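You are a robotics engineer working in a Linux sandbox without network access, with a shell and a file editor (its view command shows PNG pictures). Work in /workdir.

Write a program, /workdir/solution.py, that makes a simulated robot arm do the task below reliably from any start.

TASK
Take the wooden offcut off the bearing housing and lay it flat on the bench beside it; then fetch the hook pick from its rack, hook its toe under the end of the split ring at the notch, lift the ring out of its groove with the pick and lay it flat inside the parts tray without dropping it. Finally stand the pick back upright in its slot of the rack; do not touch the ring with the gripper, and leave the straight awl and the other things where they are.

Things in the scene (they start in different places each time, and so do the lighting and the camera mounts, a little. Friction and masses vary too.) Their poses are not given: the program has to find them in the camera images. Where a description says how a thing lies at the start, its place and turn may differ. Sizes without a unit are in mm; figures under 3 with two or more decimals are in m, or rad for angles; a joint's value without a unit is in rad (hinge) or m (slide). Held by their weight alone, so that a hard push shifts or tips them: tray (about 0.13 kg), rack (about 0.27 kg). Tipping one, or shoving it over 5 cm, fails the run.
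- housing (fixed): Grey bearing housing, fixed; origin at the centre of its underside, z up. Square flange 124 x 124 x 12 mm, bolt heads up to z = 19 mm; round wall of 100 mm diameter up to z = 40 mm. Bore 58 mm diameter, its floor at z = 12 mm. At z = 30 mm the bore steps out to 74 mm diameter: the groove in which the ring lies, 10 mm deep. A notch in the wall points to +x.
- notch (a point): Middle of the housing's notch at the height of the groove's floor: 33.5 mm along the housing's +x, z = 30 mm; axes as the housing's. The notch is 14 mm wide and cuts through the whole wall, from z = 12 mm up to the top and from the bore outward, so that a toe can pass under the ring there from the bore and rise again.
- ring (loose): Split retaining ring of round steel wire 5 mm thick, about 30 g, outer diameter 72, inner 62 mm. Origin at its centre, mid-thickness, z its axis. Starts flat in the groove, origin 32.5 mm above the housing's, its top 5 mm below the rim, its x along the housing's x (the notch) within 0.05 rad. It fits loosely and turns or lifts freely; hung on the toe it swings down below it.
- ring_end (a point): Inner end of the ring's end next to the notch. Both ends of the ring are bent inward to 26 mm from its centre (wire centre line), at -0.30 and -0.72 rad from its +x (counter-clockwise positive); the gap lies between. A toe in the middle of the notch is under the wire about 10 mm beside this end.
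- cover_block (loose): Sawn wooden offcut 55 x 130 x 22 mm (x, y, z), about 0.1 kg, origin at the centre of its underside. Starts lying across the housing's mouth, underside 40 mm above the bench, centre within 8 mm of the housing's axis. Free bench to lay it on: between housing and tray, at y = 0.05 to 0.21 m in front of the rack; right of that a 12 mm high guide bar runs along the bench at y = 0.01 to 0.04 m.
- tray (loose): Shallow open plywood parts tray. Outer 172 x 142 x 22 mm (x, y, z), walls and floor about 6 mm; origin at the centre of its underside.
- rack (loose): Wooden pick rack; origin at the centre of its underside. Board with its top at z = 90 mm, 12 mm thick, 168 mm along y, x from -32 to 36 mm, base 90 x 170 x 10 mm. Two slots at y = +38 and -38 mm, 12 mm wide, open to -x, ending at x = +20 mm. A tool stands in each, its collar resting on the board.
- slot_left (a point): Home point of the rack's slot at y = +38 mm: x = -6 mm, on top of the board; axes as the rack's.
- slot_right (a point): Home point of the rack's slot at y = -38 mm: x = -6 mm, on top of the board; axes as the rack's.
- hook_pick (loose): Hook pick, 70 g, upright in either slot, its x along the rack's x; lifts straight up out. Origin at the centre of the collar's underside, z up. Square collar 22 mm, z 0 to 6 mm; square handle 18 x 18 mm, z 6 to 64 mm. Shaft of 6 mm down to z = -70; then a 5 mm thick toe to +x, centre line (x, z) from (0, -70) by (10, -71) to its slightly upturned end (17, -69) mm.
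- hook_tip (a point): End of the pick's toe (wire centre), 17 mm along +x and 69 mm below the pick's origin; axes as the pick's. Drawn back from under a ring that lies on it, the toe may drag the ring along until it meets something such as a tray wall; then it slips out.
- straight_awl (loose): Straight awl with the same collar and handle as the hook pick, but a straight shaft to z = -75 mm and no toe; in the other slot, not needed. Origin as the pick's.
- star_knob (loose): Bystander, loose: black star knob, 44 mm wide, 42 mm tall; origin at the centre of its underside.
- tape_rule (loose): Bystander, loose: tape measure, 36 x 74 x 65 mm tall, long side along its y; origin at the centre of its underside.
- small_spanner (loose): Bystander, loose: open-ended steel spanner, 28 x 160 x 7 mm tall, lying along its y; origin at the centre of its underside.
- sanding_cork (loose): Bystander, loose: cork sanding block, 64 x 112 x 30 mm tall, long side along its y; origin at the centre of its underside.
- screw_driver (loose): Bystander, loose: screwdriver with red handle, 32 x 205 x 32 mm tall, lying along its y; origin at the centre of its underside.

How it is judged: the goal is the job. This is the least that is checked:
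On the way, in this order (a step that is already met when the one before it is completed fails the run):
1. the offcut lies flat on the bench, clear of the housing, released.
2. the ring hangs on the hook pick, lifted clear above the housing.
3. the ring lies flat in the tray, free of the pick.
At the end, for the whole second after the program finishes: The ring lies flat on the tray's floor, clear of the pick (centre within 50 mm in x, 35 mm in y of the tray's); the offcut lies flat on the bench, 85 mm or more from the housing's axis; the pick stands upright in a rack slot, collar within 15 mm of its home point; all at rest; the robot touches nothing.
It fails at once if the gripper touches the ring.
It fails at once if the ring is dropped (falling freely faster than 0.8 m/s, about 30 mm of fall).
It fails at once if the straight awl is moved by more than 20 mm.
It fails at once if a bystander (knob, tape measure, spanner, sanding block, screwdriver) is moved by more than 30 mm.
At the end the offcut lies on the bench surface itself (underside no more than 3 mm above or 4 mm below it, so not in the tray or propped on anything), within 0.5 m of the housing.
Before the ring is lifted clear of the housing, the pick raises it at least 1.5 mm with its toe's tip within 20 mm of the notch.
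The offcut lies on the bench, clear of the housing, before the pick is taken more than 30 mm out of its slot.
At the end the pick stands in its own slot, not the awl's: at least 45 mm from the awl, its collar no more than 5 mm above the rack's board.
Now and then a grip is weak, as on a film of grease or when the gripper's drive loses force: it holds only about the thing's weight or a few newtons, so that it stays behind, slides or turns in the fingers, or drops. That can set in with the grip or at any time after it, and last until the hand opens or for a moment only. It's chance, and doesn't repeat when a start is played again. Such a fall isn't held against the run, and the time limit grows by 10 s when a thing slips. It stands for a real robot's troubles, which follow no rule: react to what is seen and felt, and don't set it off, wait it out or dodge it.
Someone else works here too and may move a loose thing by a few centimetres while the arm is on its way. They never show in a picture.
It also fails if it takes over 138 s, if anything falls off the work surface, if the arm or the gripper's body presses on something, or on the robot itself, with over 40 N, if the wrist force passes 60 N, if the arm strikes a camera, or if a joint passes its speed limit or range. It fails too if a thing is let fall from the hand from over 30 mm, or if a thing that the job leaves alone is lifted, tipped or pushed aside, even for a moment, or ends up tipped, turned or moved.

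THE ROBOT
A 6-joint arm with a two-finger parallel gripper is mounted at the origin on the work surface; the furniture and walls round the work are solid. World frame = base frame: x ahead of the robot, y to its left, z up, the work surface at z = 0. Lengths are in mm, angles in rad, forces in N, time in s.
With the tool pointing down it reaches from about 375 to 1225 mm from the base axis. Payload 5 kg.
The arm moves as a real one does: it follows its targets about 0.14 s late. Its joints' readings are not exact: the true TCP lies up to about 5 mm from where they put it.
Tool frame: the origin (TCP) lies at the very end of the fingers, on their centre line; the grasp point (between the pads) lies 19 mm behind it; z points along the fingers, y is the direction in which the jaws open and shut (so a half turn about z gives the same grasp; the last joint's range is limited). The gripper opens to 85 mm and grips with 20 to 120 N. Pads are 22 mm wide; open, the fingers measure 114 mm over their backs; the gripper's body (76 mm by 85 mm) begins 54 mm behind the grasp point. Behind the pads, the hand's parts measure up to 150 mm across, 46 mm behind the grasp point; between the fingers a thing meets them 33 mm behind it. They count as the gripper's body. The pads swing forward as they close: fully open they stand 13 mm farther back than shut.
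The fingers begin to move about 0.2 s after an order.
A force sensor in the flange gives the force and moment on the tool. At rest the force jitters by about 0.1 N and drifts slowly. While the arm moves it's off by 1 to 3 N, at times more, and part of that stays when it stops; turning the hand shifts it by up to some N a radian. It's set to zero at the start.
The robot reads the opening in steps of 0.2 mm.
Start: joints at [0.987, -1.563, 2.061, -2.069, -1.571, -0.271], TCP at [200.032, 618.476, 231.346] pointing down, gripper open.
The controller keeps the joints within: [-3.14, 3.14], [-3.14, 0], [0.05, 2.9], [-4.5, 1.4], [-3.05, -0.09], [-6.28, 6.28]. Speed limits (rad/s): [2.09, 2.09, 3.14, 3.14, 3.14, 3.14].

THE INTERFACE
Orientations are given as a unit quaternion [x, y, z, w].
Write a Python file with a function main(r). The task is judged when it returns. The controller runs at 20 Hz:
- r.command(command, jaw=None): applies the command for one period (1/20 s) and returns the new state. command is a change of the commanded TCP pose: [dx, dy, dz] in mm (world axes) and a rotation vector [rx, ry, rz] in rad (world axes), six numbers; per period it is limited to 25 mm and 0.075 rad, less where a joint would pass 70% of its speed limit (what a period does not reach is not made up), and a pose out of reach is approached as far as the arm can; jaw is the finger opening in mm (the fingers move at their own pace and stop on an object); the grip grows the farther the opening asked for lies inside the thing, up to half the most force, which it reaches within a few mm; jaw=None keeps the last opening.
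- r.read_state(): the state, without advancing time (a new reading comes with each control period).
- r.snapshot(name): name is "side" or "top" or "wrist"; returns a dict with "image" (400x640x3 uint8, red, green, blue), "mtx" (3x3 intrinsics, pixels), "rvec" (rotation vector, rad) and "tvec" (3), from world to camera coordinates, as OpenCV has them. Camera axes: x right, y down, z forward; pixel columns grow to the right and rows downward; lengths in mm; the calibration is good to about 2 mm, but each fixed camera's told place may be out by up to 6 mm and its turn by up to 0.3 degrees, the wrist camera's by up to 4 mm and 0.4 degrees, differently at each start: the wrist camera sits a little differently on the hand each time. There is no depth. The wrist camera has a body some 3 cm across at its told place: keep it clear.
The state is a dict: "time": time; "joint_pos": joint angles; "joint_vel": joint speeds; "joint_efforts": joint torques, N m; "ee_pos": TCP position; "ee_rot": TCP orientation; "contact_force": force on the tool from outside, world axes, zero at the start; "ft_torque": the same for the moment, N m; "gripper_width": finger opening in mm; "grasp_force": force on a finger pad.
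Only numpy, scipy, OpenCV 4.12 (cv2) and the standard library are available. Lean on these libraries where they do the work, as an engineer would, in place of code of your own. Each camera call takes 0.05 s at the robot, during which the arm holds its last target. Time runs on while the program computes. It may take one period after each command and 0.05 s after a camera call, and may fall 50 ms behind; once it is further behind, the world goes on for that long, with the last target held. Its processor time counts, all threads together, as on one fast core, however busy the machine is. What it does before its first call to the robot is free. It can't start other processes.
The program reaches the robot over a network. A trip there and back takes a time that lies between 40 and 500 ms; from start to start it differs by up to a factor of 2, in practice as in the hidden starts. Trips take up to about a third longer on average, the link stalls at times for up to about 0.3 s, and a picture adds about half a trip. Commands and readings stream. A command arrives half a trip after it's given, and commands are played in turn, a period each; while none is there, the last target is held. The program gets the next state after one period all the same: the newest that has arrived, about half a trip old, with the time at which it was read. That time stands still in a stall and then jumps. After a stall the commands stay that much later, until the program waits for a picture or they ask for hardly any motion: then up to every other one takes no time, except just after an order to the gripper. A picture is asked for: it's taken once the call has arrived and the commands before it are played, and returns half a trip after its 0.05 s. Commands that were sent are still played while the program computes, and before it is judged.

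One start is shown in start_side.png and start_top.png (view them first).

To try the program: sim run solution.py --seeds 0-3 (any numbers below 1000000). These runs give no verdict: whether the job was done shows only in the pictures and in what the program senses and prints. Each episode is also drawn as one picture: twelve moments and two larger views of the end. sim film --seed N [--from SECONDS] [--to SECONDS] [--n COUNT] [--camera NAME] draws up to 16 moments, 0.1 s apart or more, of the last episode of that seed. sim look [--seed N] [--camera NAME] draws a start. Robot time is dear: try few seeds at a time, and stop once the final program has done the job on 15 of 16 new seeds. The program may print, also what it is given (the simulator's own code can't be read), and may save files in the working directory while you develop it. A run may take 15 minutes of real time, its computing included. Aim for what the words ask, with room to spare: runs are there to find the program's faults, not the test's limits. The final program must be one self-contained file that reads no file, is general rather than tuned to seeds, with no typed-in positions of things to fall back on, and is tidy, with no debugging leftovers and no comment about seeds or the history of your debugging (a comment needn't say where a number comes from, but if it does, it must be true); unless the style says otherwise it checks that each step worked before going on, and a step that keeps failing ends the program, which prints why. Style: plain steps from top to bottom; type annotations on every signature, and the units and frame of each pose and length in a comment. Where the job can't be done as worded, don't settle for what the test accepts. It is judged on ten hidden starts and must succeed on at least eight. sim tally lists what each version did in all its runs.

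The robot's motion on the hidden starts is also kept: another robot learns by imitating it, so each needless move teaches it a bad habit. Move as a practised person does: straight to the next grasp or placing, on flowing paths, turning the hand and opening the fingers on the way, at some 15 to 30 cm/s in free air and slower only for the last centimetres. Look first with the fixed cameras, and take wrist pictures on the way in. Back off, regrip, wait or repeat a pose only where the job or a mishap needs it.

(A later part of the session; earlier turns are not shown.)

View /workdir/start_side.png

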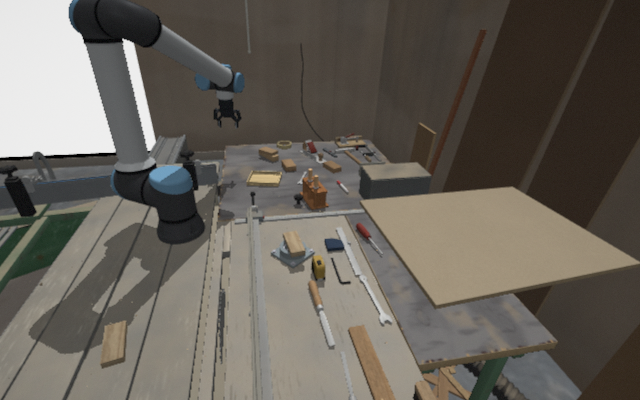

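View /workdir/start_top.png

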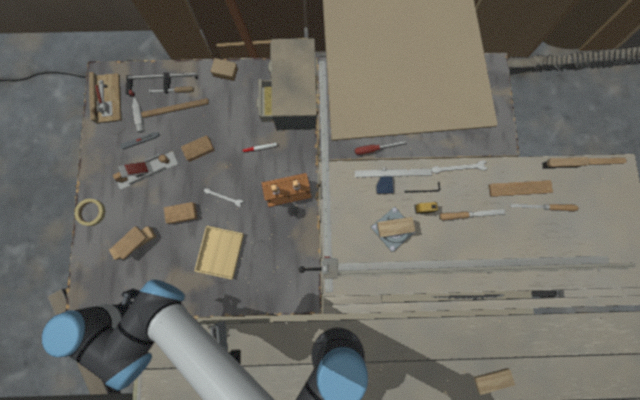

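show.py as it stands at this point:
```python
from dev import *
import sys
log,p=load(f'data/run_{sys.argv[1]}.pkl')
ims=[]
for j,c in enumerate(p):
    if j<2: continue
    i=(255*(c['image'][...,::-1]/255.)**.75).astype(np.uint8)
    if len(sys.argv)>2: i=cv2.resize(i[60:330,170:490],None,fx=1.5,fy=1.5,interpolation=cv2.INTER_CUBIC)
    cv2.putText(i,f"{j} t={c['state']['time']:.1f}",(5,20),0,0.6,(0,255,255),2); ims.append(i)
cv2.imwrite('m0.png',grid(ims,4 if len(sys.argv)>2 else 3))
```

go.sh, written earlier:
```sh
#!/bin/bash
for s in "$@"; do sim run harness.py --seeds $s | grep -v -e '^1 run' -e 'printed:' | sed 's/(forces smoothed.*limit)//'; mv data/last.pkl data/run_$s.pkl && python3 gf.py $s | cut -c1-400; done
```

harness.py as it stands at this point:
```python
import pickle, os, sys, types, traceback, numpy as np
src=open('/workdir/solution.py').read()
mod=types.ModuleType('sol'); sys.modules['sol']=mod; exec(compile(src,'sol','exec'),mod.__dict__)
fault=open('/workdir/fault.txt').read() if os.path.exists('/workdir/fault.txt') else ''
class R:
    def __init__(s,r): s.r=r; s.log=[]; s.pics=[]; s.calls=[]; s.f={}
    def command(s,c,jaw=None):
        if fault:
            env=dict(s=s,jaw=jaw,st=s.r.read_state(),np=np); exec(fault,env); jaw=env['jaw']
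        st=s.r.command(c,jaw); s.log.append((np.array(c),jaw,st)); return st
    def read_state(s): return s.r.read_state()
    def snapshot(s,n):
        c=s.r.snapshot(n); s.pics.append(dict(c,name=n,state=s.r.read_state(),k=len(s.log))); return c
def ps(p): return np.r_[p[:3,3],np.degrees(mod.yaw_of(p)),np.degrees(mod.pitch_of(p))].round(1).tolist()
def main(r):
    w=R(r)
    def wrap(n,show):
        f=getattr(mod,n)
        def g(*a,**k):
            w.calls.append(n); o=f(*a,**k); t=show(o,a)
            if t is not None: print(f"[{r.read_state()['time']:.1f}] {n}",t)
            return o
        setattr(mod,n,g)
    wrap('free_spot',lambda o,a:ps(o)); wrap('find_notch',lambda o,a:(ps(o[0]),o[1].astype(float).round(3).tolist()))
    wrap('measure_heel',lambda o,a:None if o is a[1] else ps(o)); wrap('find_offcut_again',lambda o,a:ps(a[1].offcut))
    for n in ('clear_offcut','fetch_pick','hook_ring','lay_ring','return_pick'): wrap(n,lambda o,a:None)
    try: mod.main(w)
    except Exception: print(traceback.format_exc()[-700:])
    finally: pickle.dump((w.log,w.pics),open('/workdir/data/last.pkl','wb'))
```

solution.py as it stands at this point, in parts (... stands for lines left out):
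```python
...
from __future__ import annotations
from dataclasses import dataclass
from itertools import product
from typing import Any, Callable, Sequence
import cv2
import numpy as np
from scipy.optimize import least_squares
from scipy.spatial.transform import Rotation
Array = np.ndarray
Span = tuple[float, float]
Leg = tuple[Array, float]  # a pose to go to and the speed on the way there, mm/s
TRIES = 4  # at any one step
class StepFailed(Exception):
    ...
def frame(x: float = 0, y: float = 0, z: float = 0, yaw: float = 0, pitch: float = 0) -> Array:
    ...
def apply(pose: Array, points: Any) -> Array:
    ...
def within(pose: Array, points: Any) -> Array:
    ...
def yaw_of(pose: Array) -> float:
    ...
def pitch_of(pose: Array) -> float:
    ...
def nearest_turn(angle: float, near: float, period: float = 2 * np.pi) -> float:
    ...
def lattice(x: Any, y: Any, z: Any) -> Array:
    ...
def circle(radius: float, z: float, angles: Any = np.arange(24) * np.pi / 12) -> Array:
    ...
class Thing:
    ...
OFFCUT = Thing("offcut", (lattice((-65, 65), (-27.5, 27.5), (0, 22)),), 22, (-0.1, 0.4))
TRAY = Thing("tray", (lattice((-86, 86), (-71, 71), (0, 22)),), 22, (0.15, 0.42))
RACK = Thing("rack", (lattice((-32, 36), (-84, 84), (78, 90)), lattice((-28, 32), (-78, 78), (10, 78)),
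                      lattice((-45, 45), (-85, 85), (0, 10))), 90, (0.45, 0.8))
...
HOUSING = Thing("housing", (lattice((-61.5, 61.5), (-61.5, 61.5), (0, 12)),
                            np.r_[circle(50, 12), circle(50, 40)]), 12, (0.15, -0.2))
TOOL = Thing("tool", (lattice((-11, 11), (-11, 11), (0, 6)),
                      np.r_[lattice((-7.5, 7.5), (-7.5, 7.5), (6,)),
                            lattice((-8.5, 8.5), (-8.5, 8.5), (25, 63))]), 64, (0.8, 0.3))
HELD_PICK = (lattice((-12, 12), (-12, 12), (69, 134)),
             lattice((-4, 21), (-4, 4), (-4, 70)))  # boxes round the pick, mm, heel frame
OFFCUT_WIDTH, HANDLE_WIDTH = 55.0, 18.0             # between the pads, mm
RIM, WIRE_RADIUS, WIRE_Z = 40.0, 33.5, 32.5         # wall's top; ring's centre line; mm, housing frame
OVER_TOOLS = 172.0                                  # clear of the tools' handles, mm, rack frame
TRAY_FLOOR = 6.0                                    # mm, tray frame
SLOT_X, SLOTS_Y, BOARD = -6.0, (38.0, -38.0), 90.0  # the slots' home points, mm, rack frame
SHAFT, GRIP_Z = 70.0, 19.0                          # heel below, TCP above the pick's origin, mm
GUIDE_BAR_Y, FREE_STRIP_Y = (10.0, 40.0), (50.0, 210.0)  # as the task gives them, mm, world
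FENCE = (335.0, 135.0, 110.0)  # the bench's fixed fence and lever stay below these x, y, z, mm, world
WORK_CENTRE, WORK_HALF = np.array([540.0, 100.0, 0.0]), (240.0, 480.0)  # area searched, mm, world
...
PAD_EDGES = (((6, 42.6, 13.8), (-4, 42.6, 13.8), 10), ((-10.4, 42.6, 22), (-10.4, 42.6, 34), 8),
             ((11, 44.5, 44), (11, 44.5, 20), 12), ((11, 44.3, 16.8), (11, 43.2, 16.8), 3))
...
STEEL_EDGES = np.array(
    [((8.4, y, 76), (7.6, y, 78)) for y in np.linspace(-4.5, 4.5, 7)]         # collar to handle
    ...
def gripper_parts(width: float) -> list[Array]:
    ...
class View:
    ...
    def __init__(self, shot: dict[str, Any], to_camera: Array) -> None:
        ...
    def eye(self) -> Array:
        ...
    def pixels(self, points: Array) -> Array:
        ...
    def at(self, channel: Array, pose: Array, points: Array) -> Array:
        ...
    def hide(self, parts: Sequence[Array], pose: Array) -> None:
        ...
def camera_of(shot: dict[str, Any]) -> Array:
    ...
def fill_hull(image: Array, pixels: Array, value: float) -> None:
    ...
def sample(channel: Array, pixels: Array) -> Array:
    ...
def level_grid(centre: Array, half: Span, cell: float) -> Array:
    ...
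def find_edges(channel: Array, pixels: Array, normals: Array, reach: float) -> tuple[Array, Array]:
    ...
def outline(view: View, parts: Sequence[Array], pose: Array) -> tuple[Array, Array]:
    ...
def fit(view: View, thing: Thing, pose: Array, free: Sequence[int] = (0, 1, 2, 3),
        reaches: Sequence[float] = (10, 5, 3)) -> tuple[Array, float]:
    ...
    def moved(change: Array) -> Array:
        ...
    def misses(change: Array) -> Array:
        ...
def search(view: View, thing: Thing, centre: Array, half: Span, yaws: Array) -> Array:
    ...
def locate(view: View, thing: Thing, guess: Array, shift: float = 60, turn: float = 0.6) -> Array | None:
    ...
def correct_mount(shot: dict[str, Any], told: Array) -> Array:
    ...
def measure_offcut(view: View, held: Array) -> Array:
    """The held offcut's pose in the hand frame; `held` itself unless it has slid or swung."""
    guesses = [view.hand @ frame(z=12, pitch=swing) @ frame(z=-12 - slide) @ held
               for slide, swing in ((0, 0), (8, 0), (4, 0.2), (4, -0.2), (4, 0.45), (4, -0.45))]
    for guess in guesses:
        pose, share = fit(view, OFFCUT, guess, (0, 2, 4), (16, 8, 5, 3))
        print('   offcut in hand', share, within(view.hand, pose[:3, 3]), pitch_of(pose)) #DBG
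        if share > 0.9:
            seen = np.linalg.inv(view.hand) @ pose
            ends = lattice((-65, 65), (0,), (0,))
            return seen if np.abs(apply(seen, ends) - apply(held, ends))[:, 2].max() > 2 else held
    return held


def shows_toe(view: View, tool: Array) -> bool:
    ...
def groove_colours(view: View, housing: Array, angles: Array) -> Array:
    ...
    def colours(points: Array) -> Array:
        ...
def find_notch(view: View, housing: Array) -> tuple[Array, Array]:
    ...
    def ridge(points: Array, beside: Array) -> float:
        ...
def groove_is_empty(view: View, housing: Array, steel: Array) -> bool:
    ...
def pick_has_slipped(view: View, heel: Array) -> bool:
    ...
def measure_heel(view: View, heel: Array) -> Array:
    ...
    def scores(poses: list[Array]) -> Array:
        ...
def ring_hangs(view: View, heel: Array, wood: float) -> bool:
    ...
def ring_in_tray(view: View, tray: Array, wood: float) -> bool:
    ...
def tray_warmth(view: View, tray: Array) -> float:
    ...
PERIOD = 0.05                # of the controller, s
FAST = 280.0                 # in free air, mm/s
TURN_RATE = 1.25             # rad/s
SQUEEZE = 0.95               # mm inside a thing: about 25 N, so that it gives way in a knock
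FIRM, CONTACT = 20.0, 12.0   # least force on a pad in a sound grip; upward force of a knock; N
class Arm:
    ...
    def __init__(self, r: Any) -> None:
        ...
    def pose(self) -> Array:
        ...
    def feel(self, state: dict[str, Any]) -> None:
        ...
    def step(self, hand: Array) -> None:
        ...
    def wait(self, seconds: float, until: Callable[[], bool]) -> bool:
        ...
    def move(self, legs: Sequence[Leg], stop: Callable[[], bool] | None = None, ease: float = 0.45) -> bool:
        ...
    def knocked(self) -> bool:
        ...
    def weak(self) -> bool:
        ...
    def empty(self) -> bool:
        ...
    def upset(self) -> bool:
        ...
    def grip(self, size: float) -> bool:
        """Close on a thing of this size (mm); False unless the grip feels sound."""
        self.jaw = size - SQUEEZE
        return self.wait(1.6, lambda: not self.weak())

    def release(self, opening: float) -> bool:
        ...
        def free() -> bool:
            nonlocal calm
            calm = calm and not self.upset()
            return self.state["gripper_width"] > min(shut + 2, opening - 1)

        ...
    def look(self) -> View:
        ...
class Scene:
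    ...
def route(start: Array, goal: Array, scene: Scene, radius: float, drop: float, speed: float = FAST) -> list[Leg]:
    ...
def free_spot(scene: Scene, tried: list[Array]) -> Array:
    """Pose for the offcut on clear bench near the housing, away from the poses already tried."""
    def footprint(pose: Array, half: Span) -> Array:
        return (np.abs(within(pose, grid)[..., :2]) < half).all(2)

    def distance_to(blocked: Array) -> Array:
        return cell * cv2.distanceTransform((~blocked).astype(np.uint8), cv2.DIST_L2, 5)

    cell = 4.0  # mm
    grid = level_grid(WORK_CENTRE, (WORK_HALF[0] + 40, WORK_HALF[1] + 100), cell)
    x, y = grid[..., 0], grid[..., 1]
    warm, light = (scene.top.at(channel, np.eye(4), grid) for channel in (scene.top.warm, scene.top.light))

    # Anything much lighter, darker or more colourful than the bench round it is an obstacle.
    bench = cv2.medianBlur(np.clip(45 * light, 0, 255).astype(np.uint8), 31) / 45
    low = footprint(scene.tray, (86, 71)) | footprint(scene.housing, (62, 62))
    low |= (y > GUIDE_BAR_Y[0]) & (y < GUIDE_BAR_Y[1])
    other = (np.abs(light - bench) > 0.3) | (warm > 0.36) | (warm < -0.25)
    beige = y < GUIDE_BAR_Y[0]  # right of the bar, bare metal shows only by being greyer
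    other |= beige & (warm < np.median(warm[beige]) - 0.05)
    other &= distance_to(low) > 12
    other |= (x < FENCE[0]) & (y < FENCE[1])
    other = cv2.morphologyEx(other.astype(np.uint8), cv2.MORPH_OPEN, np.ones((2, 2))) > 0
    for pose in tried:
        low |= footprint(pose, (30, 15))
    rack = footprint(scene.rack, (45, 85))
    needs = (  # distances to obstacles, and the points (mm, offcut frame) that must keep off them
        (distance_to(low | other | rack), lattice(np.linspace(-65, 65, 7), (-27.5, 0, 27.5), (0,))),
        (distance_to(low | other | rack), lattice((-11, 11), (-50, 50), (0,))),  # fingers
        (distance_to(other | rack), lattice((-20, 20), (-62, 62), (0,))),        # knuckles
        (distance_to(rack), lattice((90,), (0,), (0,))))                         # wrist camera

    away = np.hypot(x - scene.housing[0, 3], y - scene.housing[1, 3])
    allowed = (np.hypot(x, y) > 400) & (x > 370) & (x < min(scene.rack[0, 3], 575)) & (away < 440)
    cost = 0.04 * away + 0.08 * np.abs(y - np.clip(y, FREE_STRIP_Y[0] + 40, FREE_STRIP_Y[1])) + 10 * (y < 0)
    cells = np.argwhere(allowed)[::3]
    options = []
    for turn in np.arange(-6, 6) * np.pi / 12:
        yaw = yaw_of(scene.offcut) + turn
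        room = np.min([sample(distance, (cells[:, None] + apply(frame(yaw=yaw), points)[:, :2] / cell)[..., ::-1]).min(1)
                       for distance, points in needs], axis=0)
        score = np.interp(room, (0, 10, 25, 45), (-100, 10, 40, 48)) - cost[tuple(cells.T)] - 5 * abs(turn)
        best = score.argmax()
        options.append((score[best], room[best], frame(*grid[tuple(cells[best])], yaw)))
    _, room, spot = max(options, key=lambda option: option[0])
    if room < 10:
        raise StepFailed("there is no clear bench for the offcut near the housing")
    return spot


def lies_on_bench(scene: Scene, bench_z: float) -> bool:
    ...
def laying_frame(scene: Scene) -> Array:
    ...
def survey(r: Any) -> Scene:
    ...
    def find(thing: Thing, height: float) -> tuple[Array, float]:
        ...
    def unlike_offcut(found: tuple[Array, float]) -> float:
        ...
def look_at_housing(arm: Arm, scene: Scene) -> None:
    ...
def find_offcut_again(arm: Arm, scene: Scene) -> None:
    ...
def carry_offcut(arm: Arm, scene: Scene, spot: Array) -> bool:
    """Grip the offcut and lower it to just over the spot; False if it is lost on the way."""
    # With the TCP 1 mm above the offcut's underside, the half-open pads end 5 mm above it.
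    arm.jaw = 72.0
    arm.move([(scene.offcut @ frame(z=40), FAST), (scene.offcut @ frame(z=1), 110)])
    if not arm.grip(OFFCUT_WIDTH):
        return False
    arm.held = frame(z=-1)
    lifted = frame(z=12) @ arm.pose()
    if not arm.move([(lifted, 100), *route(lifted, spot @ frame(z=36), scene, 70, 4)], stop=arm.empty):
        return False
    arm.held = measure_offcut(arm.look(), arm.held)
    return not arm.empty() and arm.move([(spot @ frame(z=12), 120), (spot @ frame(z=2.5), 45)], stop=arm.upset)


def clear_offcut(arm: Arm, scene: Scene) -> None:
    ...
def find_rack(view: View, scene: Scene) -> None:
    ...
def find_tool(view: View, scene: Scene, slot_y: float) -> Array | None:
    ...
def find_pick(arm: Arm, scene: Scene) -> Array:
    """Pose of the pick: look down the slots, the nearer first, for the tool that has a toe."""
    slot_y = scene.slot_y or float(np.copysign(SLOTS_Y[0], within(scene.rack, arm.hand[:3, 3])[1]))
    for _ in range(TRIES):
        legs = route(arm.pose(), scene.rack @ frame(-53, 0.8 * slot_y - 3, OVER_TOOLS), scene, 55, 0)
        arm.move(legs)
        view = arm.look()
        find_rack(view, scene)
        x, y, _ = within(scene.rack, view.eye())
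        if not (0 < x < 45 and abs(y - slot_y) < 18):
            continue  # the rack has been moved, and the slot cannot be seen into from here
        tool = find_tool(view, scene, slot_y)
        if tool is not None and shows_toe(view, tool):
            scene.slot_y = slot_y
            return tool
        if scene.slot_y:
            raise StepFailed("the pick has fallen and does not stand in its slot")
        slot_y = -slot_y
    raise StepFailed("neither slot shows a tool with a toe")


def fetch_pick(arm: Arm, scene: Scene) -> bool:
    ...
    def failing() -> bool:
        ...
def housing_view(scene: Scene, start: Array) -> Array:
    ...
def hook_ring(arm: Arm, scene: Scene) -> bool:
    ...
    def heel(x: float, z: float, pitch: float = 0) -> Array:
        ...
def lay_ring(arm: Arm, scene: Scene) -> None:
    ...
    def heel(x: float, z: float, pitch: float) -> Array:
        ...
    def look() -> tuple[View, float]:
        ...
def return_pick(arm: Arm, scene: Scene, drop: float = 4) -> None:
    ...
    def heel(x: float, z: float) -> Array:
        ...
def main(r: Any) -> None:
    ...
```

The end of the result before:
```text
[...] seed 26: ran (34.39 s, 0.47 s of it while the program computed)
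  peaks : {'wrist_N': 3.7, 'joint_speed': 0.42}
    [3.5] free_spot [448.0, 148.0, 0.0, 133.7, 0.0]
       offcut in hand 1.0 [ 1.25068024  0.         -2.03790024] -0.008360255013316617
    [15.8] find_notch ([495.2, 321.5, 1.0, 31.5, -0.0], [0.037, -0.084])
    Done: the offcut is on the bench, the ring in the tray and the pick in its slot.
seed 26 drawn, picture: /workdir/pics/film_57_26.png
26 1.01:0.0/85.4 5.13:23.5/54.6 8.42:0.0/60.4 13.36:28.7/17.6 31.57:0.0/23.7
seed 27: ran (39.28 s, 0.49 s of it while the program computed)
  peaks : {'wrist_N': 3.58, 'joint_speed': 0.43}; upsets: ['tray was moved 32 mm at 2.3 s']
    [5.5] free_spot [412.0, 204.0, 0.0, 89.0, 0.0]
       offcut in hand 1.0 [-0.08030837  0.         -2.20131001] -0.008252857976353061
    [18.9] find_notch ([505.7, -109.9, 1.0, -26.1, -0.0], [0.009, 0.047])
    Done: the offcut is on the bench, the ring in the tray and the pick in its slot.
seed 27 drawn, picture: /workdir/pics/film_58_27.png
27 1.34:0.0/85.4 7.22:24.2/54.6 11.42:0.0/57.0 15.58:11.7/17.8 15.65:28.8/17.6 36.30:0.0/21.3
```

```bash
cd /workdir; python3 - <<'E'
s=open('solution.py').read()
s=s.replace("        if share > 0.9:\n","        if share > 0.8:\n").replace("[:, 2].max() > 2 else held","[:, 2].max() > 3.5 else held")
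open('solution.py','w').write(s)
E
sed -i '/#DBG/d' solution.py; sed -i "s/    for n in ('clear_offcut'/    wrap('measure_offcut',lambda o,a:None if o is a[1] else ps(o))\n    for n in ('clear_offcut'/" harness.py
cat > fault.txt <<'E'
if 'lay_ring' in s.calls and 16<jaw<18: jaw=17.975
E
./go.sh 28; python3 show.py 28 z; cp m0.png m1.png
cat > fault.txt <<'E'
if 'lay_ring' in s.calls and 16<jaw<18:
    s.f['n']=s.f.get('n',0)+1
    if s.f['n']<25: jaw=17.96
    elif s.f['n']<27: jaw=18.08
E
./go.sh 29; python3 show.py 29 z
```

View /workdir/m1.png

View /workdir/m0.png

```text
seed 28: ran (41.03 s, 0.53 s of it while the program computed)
  peaks : {'wrist_N': 13.69, 'joint_speed': 0.45}
    [4.1] free_spot [448.0, 236.0, 0.0, -3.8, 0.0]
    [15.8] find_notch ([602.6, 344.0, 1.2, -69.6, -0.0], [0.068, -0.066])
    [24.4] measure_heel [-23.7, 0.0, -82.3, 0.0, 13.2]
    The ring does not lie in the tray yet.
    [33.1] measure_heel [4.5, 0.0, -93.9, 0.0, -2.3]
    [36.1] measure_heel [-8.9, 0.0, -91.6, 0.0, 4.6]
    Done: the offcut is on the bench, the ring in the tray and the pick in its slot.
seed 28 drawn, picture: /workdir/pics/film_59_28.png
28 1.23:0.0/85.4 5.78:3.5/54.8 5.83:24.6/54.6 9.54:0.0/60.4 13.56:28.8/17.6 20.63:17.4/17.8 20.69:1.6/18.1 26.93:3.1/18.1 26.96:5.0/18.1 27.01:8.0/18.1 27.06:5.1/18.1 27.12:2.0/18.1 27.18:2.8/18.1 27.27:1.3/18.1 27.31:0.7/18.1 37.67:1.2/18.1 38.07:0.0/22.8
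seed 29: ran (26.48 s, 0.29 s of it while the program computed)
  peaks : {'wrist_N': 3.84, 'joint_speed': 0.41}
    [3.6] free_spot [412.0, 200.0, 0.0, 85.9, 0.0]
    The offcut slipped or met something; looking for it.
    [10.9] find_offcut_again [411.1, 199.8, 2.3, 85.9, 0.3]
    [18.5] find_notch ([563.6, 428.7, 0.7, -34.6, -0.0], [-0.013, -0.04])
    Stopped: the pick fell from the fingers on the way to the tray or in it.
seed 29 drawn, picture: /workdir/pics/film_60_29.png
29 1.12:0.0/85.4 5.25:20.8/54.6 5.32:24.5/54.6 9.12:0.0/69.9 15.62:12.0/17.8 15.68:28.8/17.6 23.19:4.4/17.8 23.23:2.5/18.1 24.39:0.0/18.1 24.44:0.0/18.1
```

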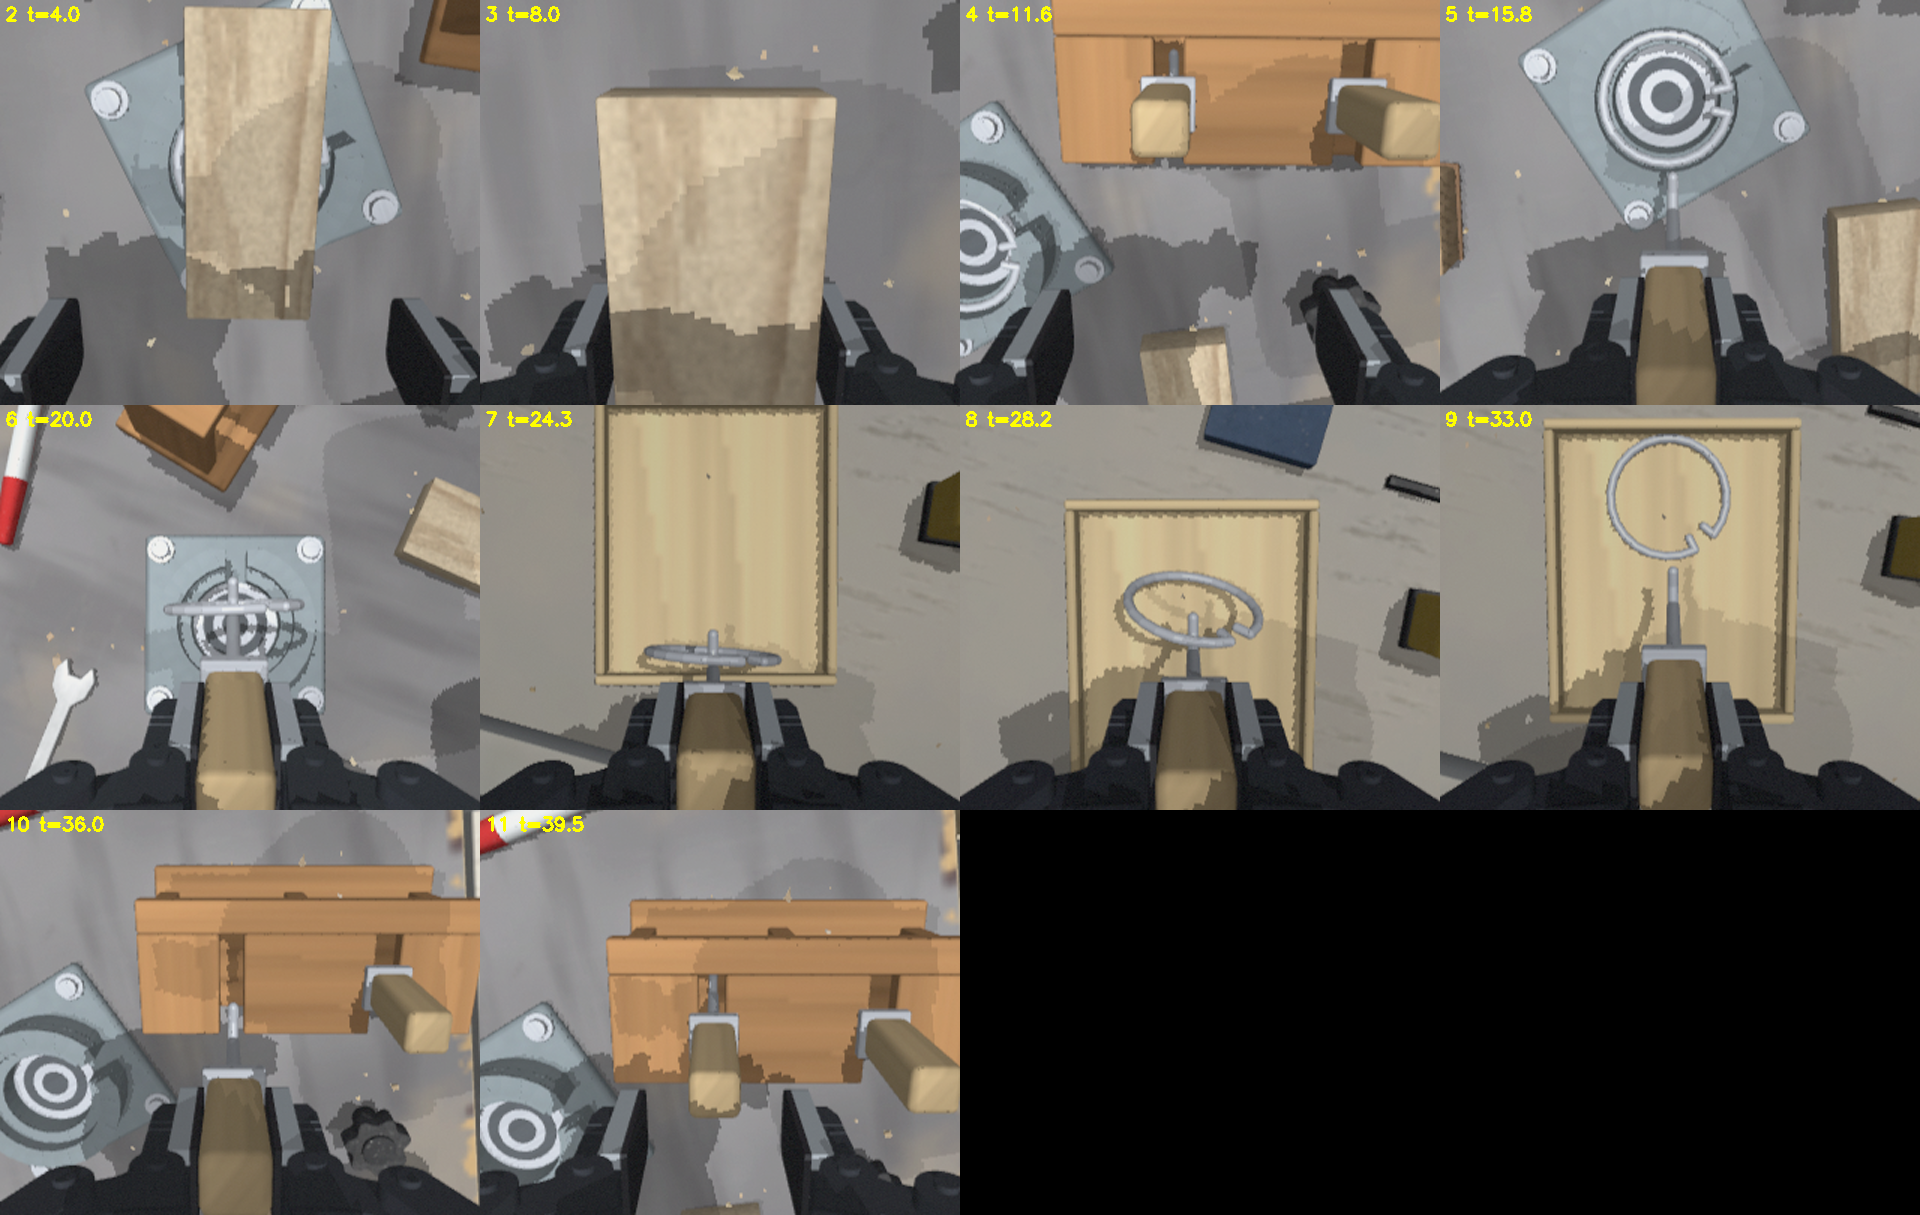

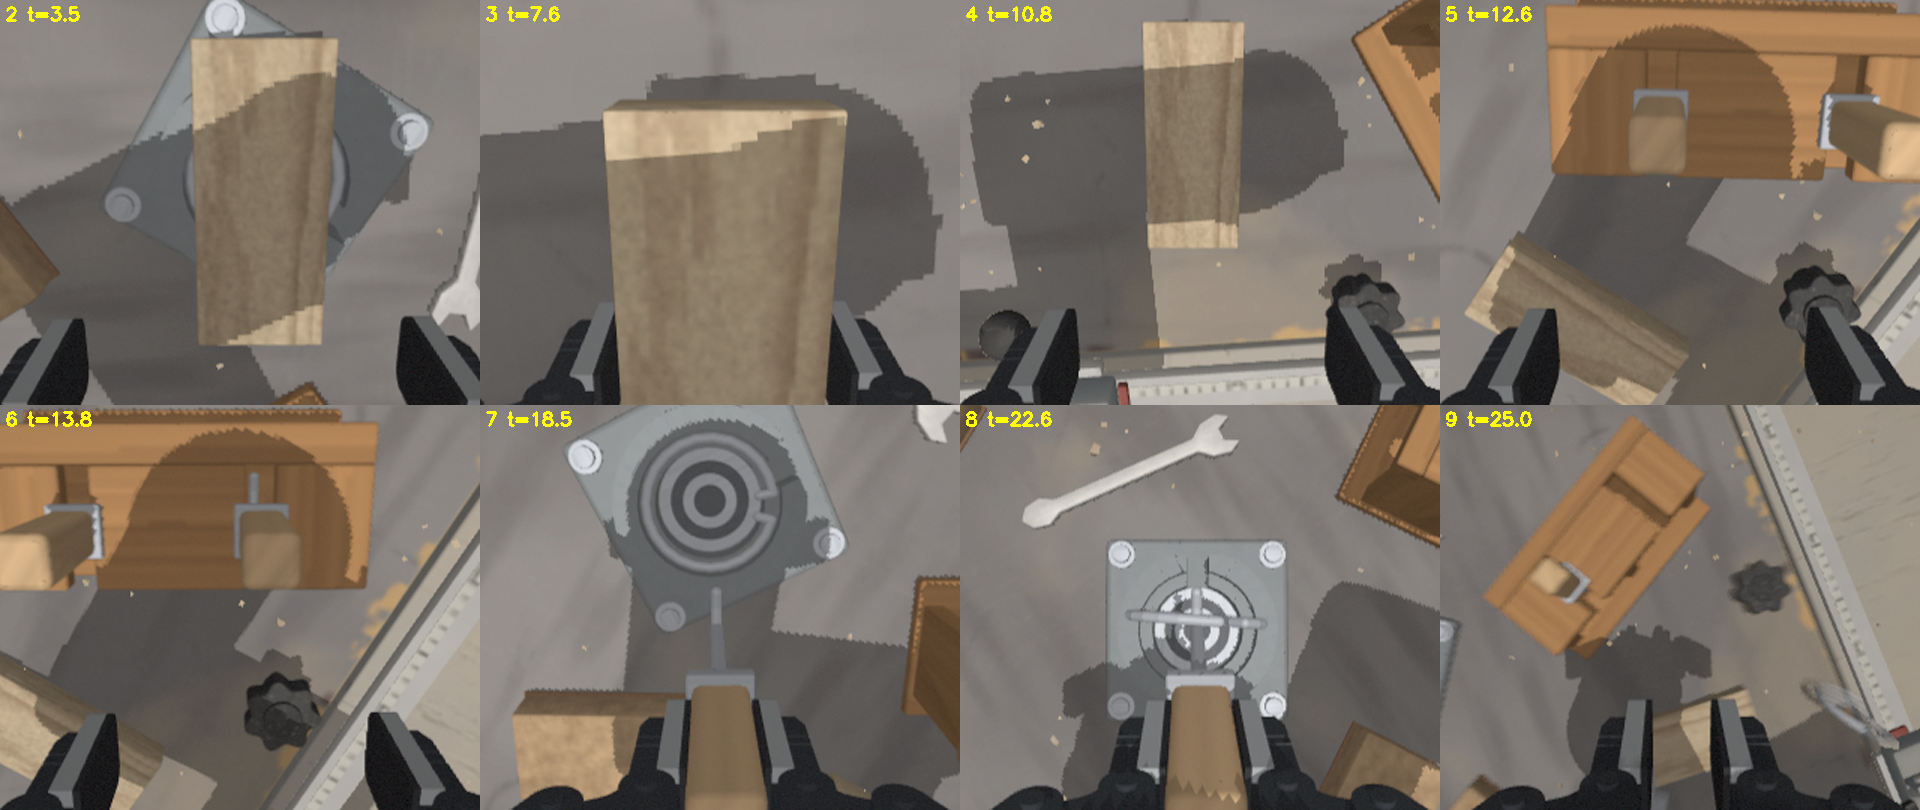

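```bash
cd /workdir; python3 - <<'E'
s=open('solution.py').read()
def rep(a,b):
    global s
    assert a in s, a
    s=s.replace(a,b)
rep('''            calm = calm and not self.upset()
            return self.state["gripper_width"] > min(shut + 2, opening - 1)
''','''            opened = self.state["gripper_width"] - shut
            calm = calm and not (opened < SQUEEZE and self.upset())
            return opened > 2
''')
rep('''        self.jaw = size - SQUEEZE
        return self.wait(1.6,''','''        self.jaw, self.last_touch = size - SQUEEZE, self.state
        return self.wait(2.0,''')
rep('''    arm.move([(scene.offcut @ frame(z=40), FAST), (scene.offcut @ frame(z=1), 110)])''','''    arm.move([*route(arm.pose(), scene.offcut @ frame(z=40), scene, 55, 0), (scene.offcut @ frame(z=1), 110)])''')
rep('''        if tool is not None and shows_toe(view, tool):''','''        if tool is not None and (scene.slot_y or shows_toe(view, tool)):''')
rep('''    for turn in np.arange(-6, 6) * np.pi / 12:
        yaw = yaw_of(scene.offcut) + turn
''','''    for turn in np.arange(-6, 6) * np.pi / 12:
        yaw = yaw_of(scene.offcut) + turn
        if abs(yaw) > 2.6:  # would wind up the wrist
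            continue
''')
rep("- cost[tuple(cells.T)] - 5 * abs(turn)","- cost[tuple(cells.T)]\n        score -= 3 * abs(turn) + 2 * abs(yaw - yaw_of(scene.rack))  # turning now, and next for the rack")
open('solution.py','w').write(s)
h=open('harness.py').read()
h=h.replace("    try: mod.main(w)","""    if os.path.exists('/workdir/patch.txt'): exec(open('/workdir/patch.txt').read(),dict(mod=mod,np=np))
    try: mod.main(w)""")
open('harness.py','w').write(h)
E
rm fault.txt; cat > patch.txt <<'E'
g=mod.Arm.grip; seen=set()
def grip(s,size):
    if size not in seen:
        seen.add(size); s.move([(s.pose()@(mod.frame(z=8,pitch=.15) if size>30 else mod.frame(z=20,pitch=-.12)),100)])
        p=s.pose(); o=g(s,size); return o
    return g(s,size)
mod.Arm.grip=grip
E
./go.sh 30; python3 show.py 30 z; rm patch.txt
cat > fault.txt <<'E'
if jaw is not None and 53<jaw<55:
    if s.calls.count('free_spot')==1:
        if st['grasp_force']>20 or s.f.get('n'): s.f['n']=1; jaw=56.0
    if s.calls.count('free_spot')==2:
        if st['grasp_force']>20 or s.f.get('m'): s.f['m']=s.f.get('m',0)+1
        if s.f.get('m',0)>9: jaw=58.0
E
./go.sh 31; rm fault.txt; cp m0.png m1.png; python3 show.py 31 z
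```

View /workdir/m1.png

View /workdir/m0.png

```text
seed 30: ran (45.34 s, 0.56 s of it while the program computed)
  peaks : {'wrist_N': 4.12, 'joint_speed': 0.41}
    [3.8] free_spot [372.0, 424.0, 0.0, 80.2, 0.0]
    [8.0] measure_offcut [1.8, -0.0, -10.6, 0.0, -9.9]
    The grip on the pick failed; taking it anew.
    [18.1] measure_heel [-13.1, 0.0, -111.3, 0.0, 5.7]
    [26.9] find_notch ([439.4, 241.2, 1.6, 13.8, -0.0], [0.07, -0.031])
    Done: the offcut is on the bench, the ring in the tray and the pick in its slot.
seed 30 drawn, picture: /workdir/pics/film_61_30.png
30 1.09:0.0/85.4 5.97:19.0/54.4 9.27:4.6/55.0 9.32:0.0/61.5 14.16:0.0/19.1 14.22:23.7/17.6 20.34:0.0/23.4 24.61:12.6/17.8 24.65:28.8/17.6 42.47:0.2/18.3 42.51:0.0/23.7
seed 31: ran (44.48 s, 0.64 s of it while the program computed)
  peaks : {'wrist_N': 6.29, 'joint_speed': 0.51}; upsets: ['tray was moved 18 mm at 2.6 s']
    [5.0] free_spot [436.0, 132.0, 0.0, 68.0, 0.0]
    The offcut slipped or met something; looking for it.
    [8.9] find_offcut_again [426.3, -219.9, 41.1, 112.0, 0.4]
    [8.9] free_spot [436.0, 132.0, 0.0, 67.0, 0.0]
    The offcut slipped or met something; looking for it.
    [13.8] find_offcut_again [440.0, -99.5, 1.2, 113.4, 0.7]
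    [13.8] free_spot [436.0, 132.0, 0.0, 68.4, 0.0]
    [26.9] find_notch ([426.2, -218.7, 0.7, -4.3, -0.0], [0.061, -0.035])
    Done: the offcut is on the bench, the ring in the tray and the pick in its slot.
seed 31 drawn, picture: /workdir/pics/film_62_31.png
31 0.93:0.0/85.4 6.56:21.0/54.6 6.61:24.6/54.6 7.06:0.0/55.9 7.21:0.0/55.9 7.31:0.0/55.9 10.86:23.5/54.6 11.81:0.0/57.8 15.80:3.9/54.8 15.86:24.4/54.6 19.39:0.0/59.1 23.93:0.2/19.1 23.98:28.7/17.6 41.83:0.0/22.4
```

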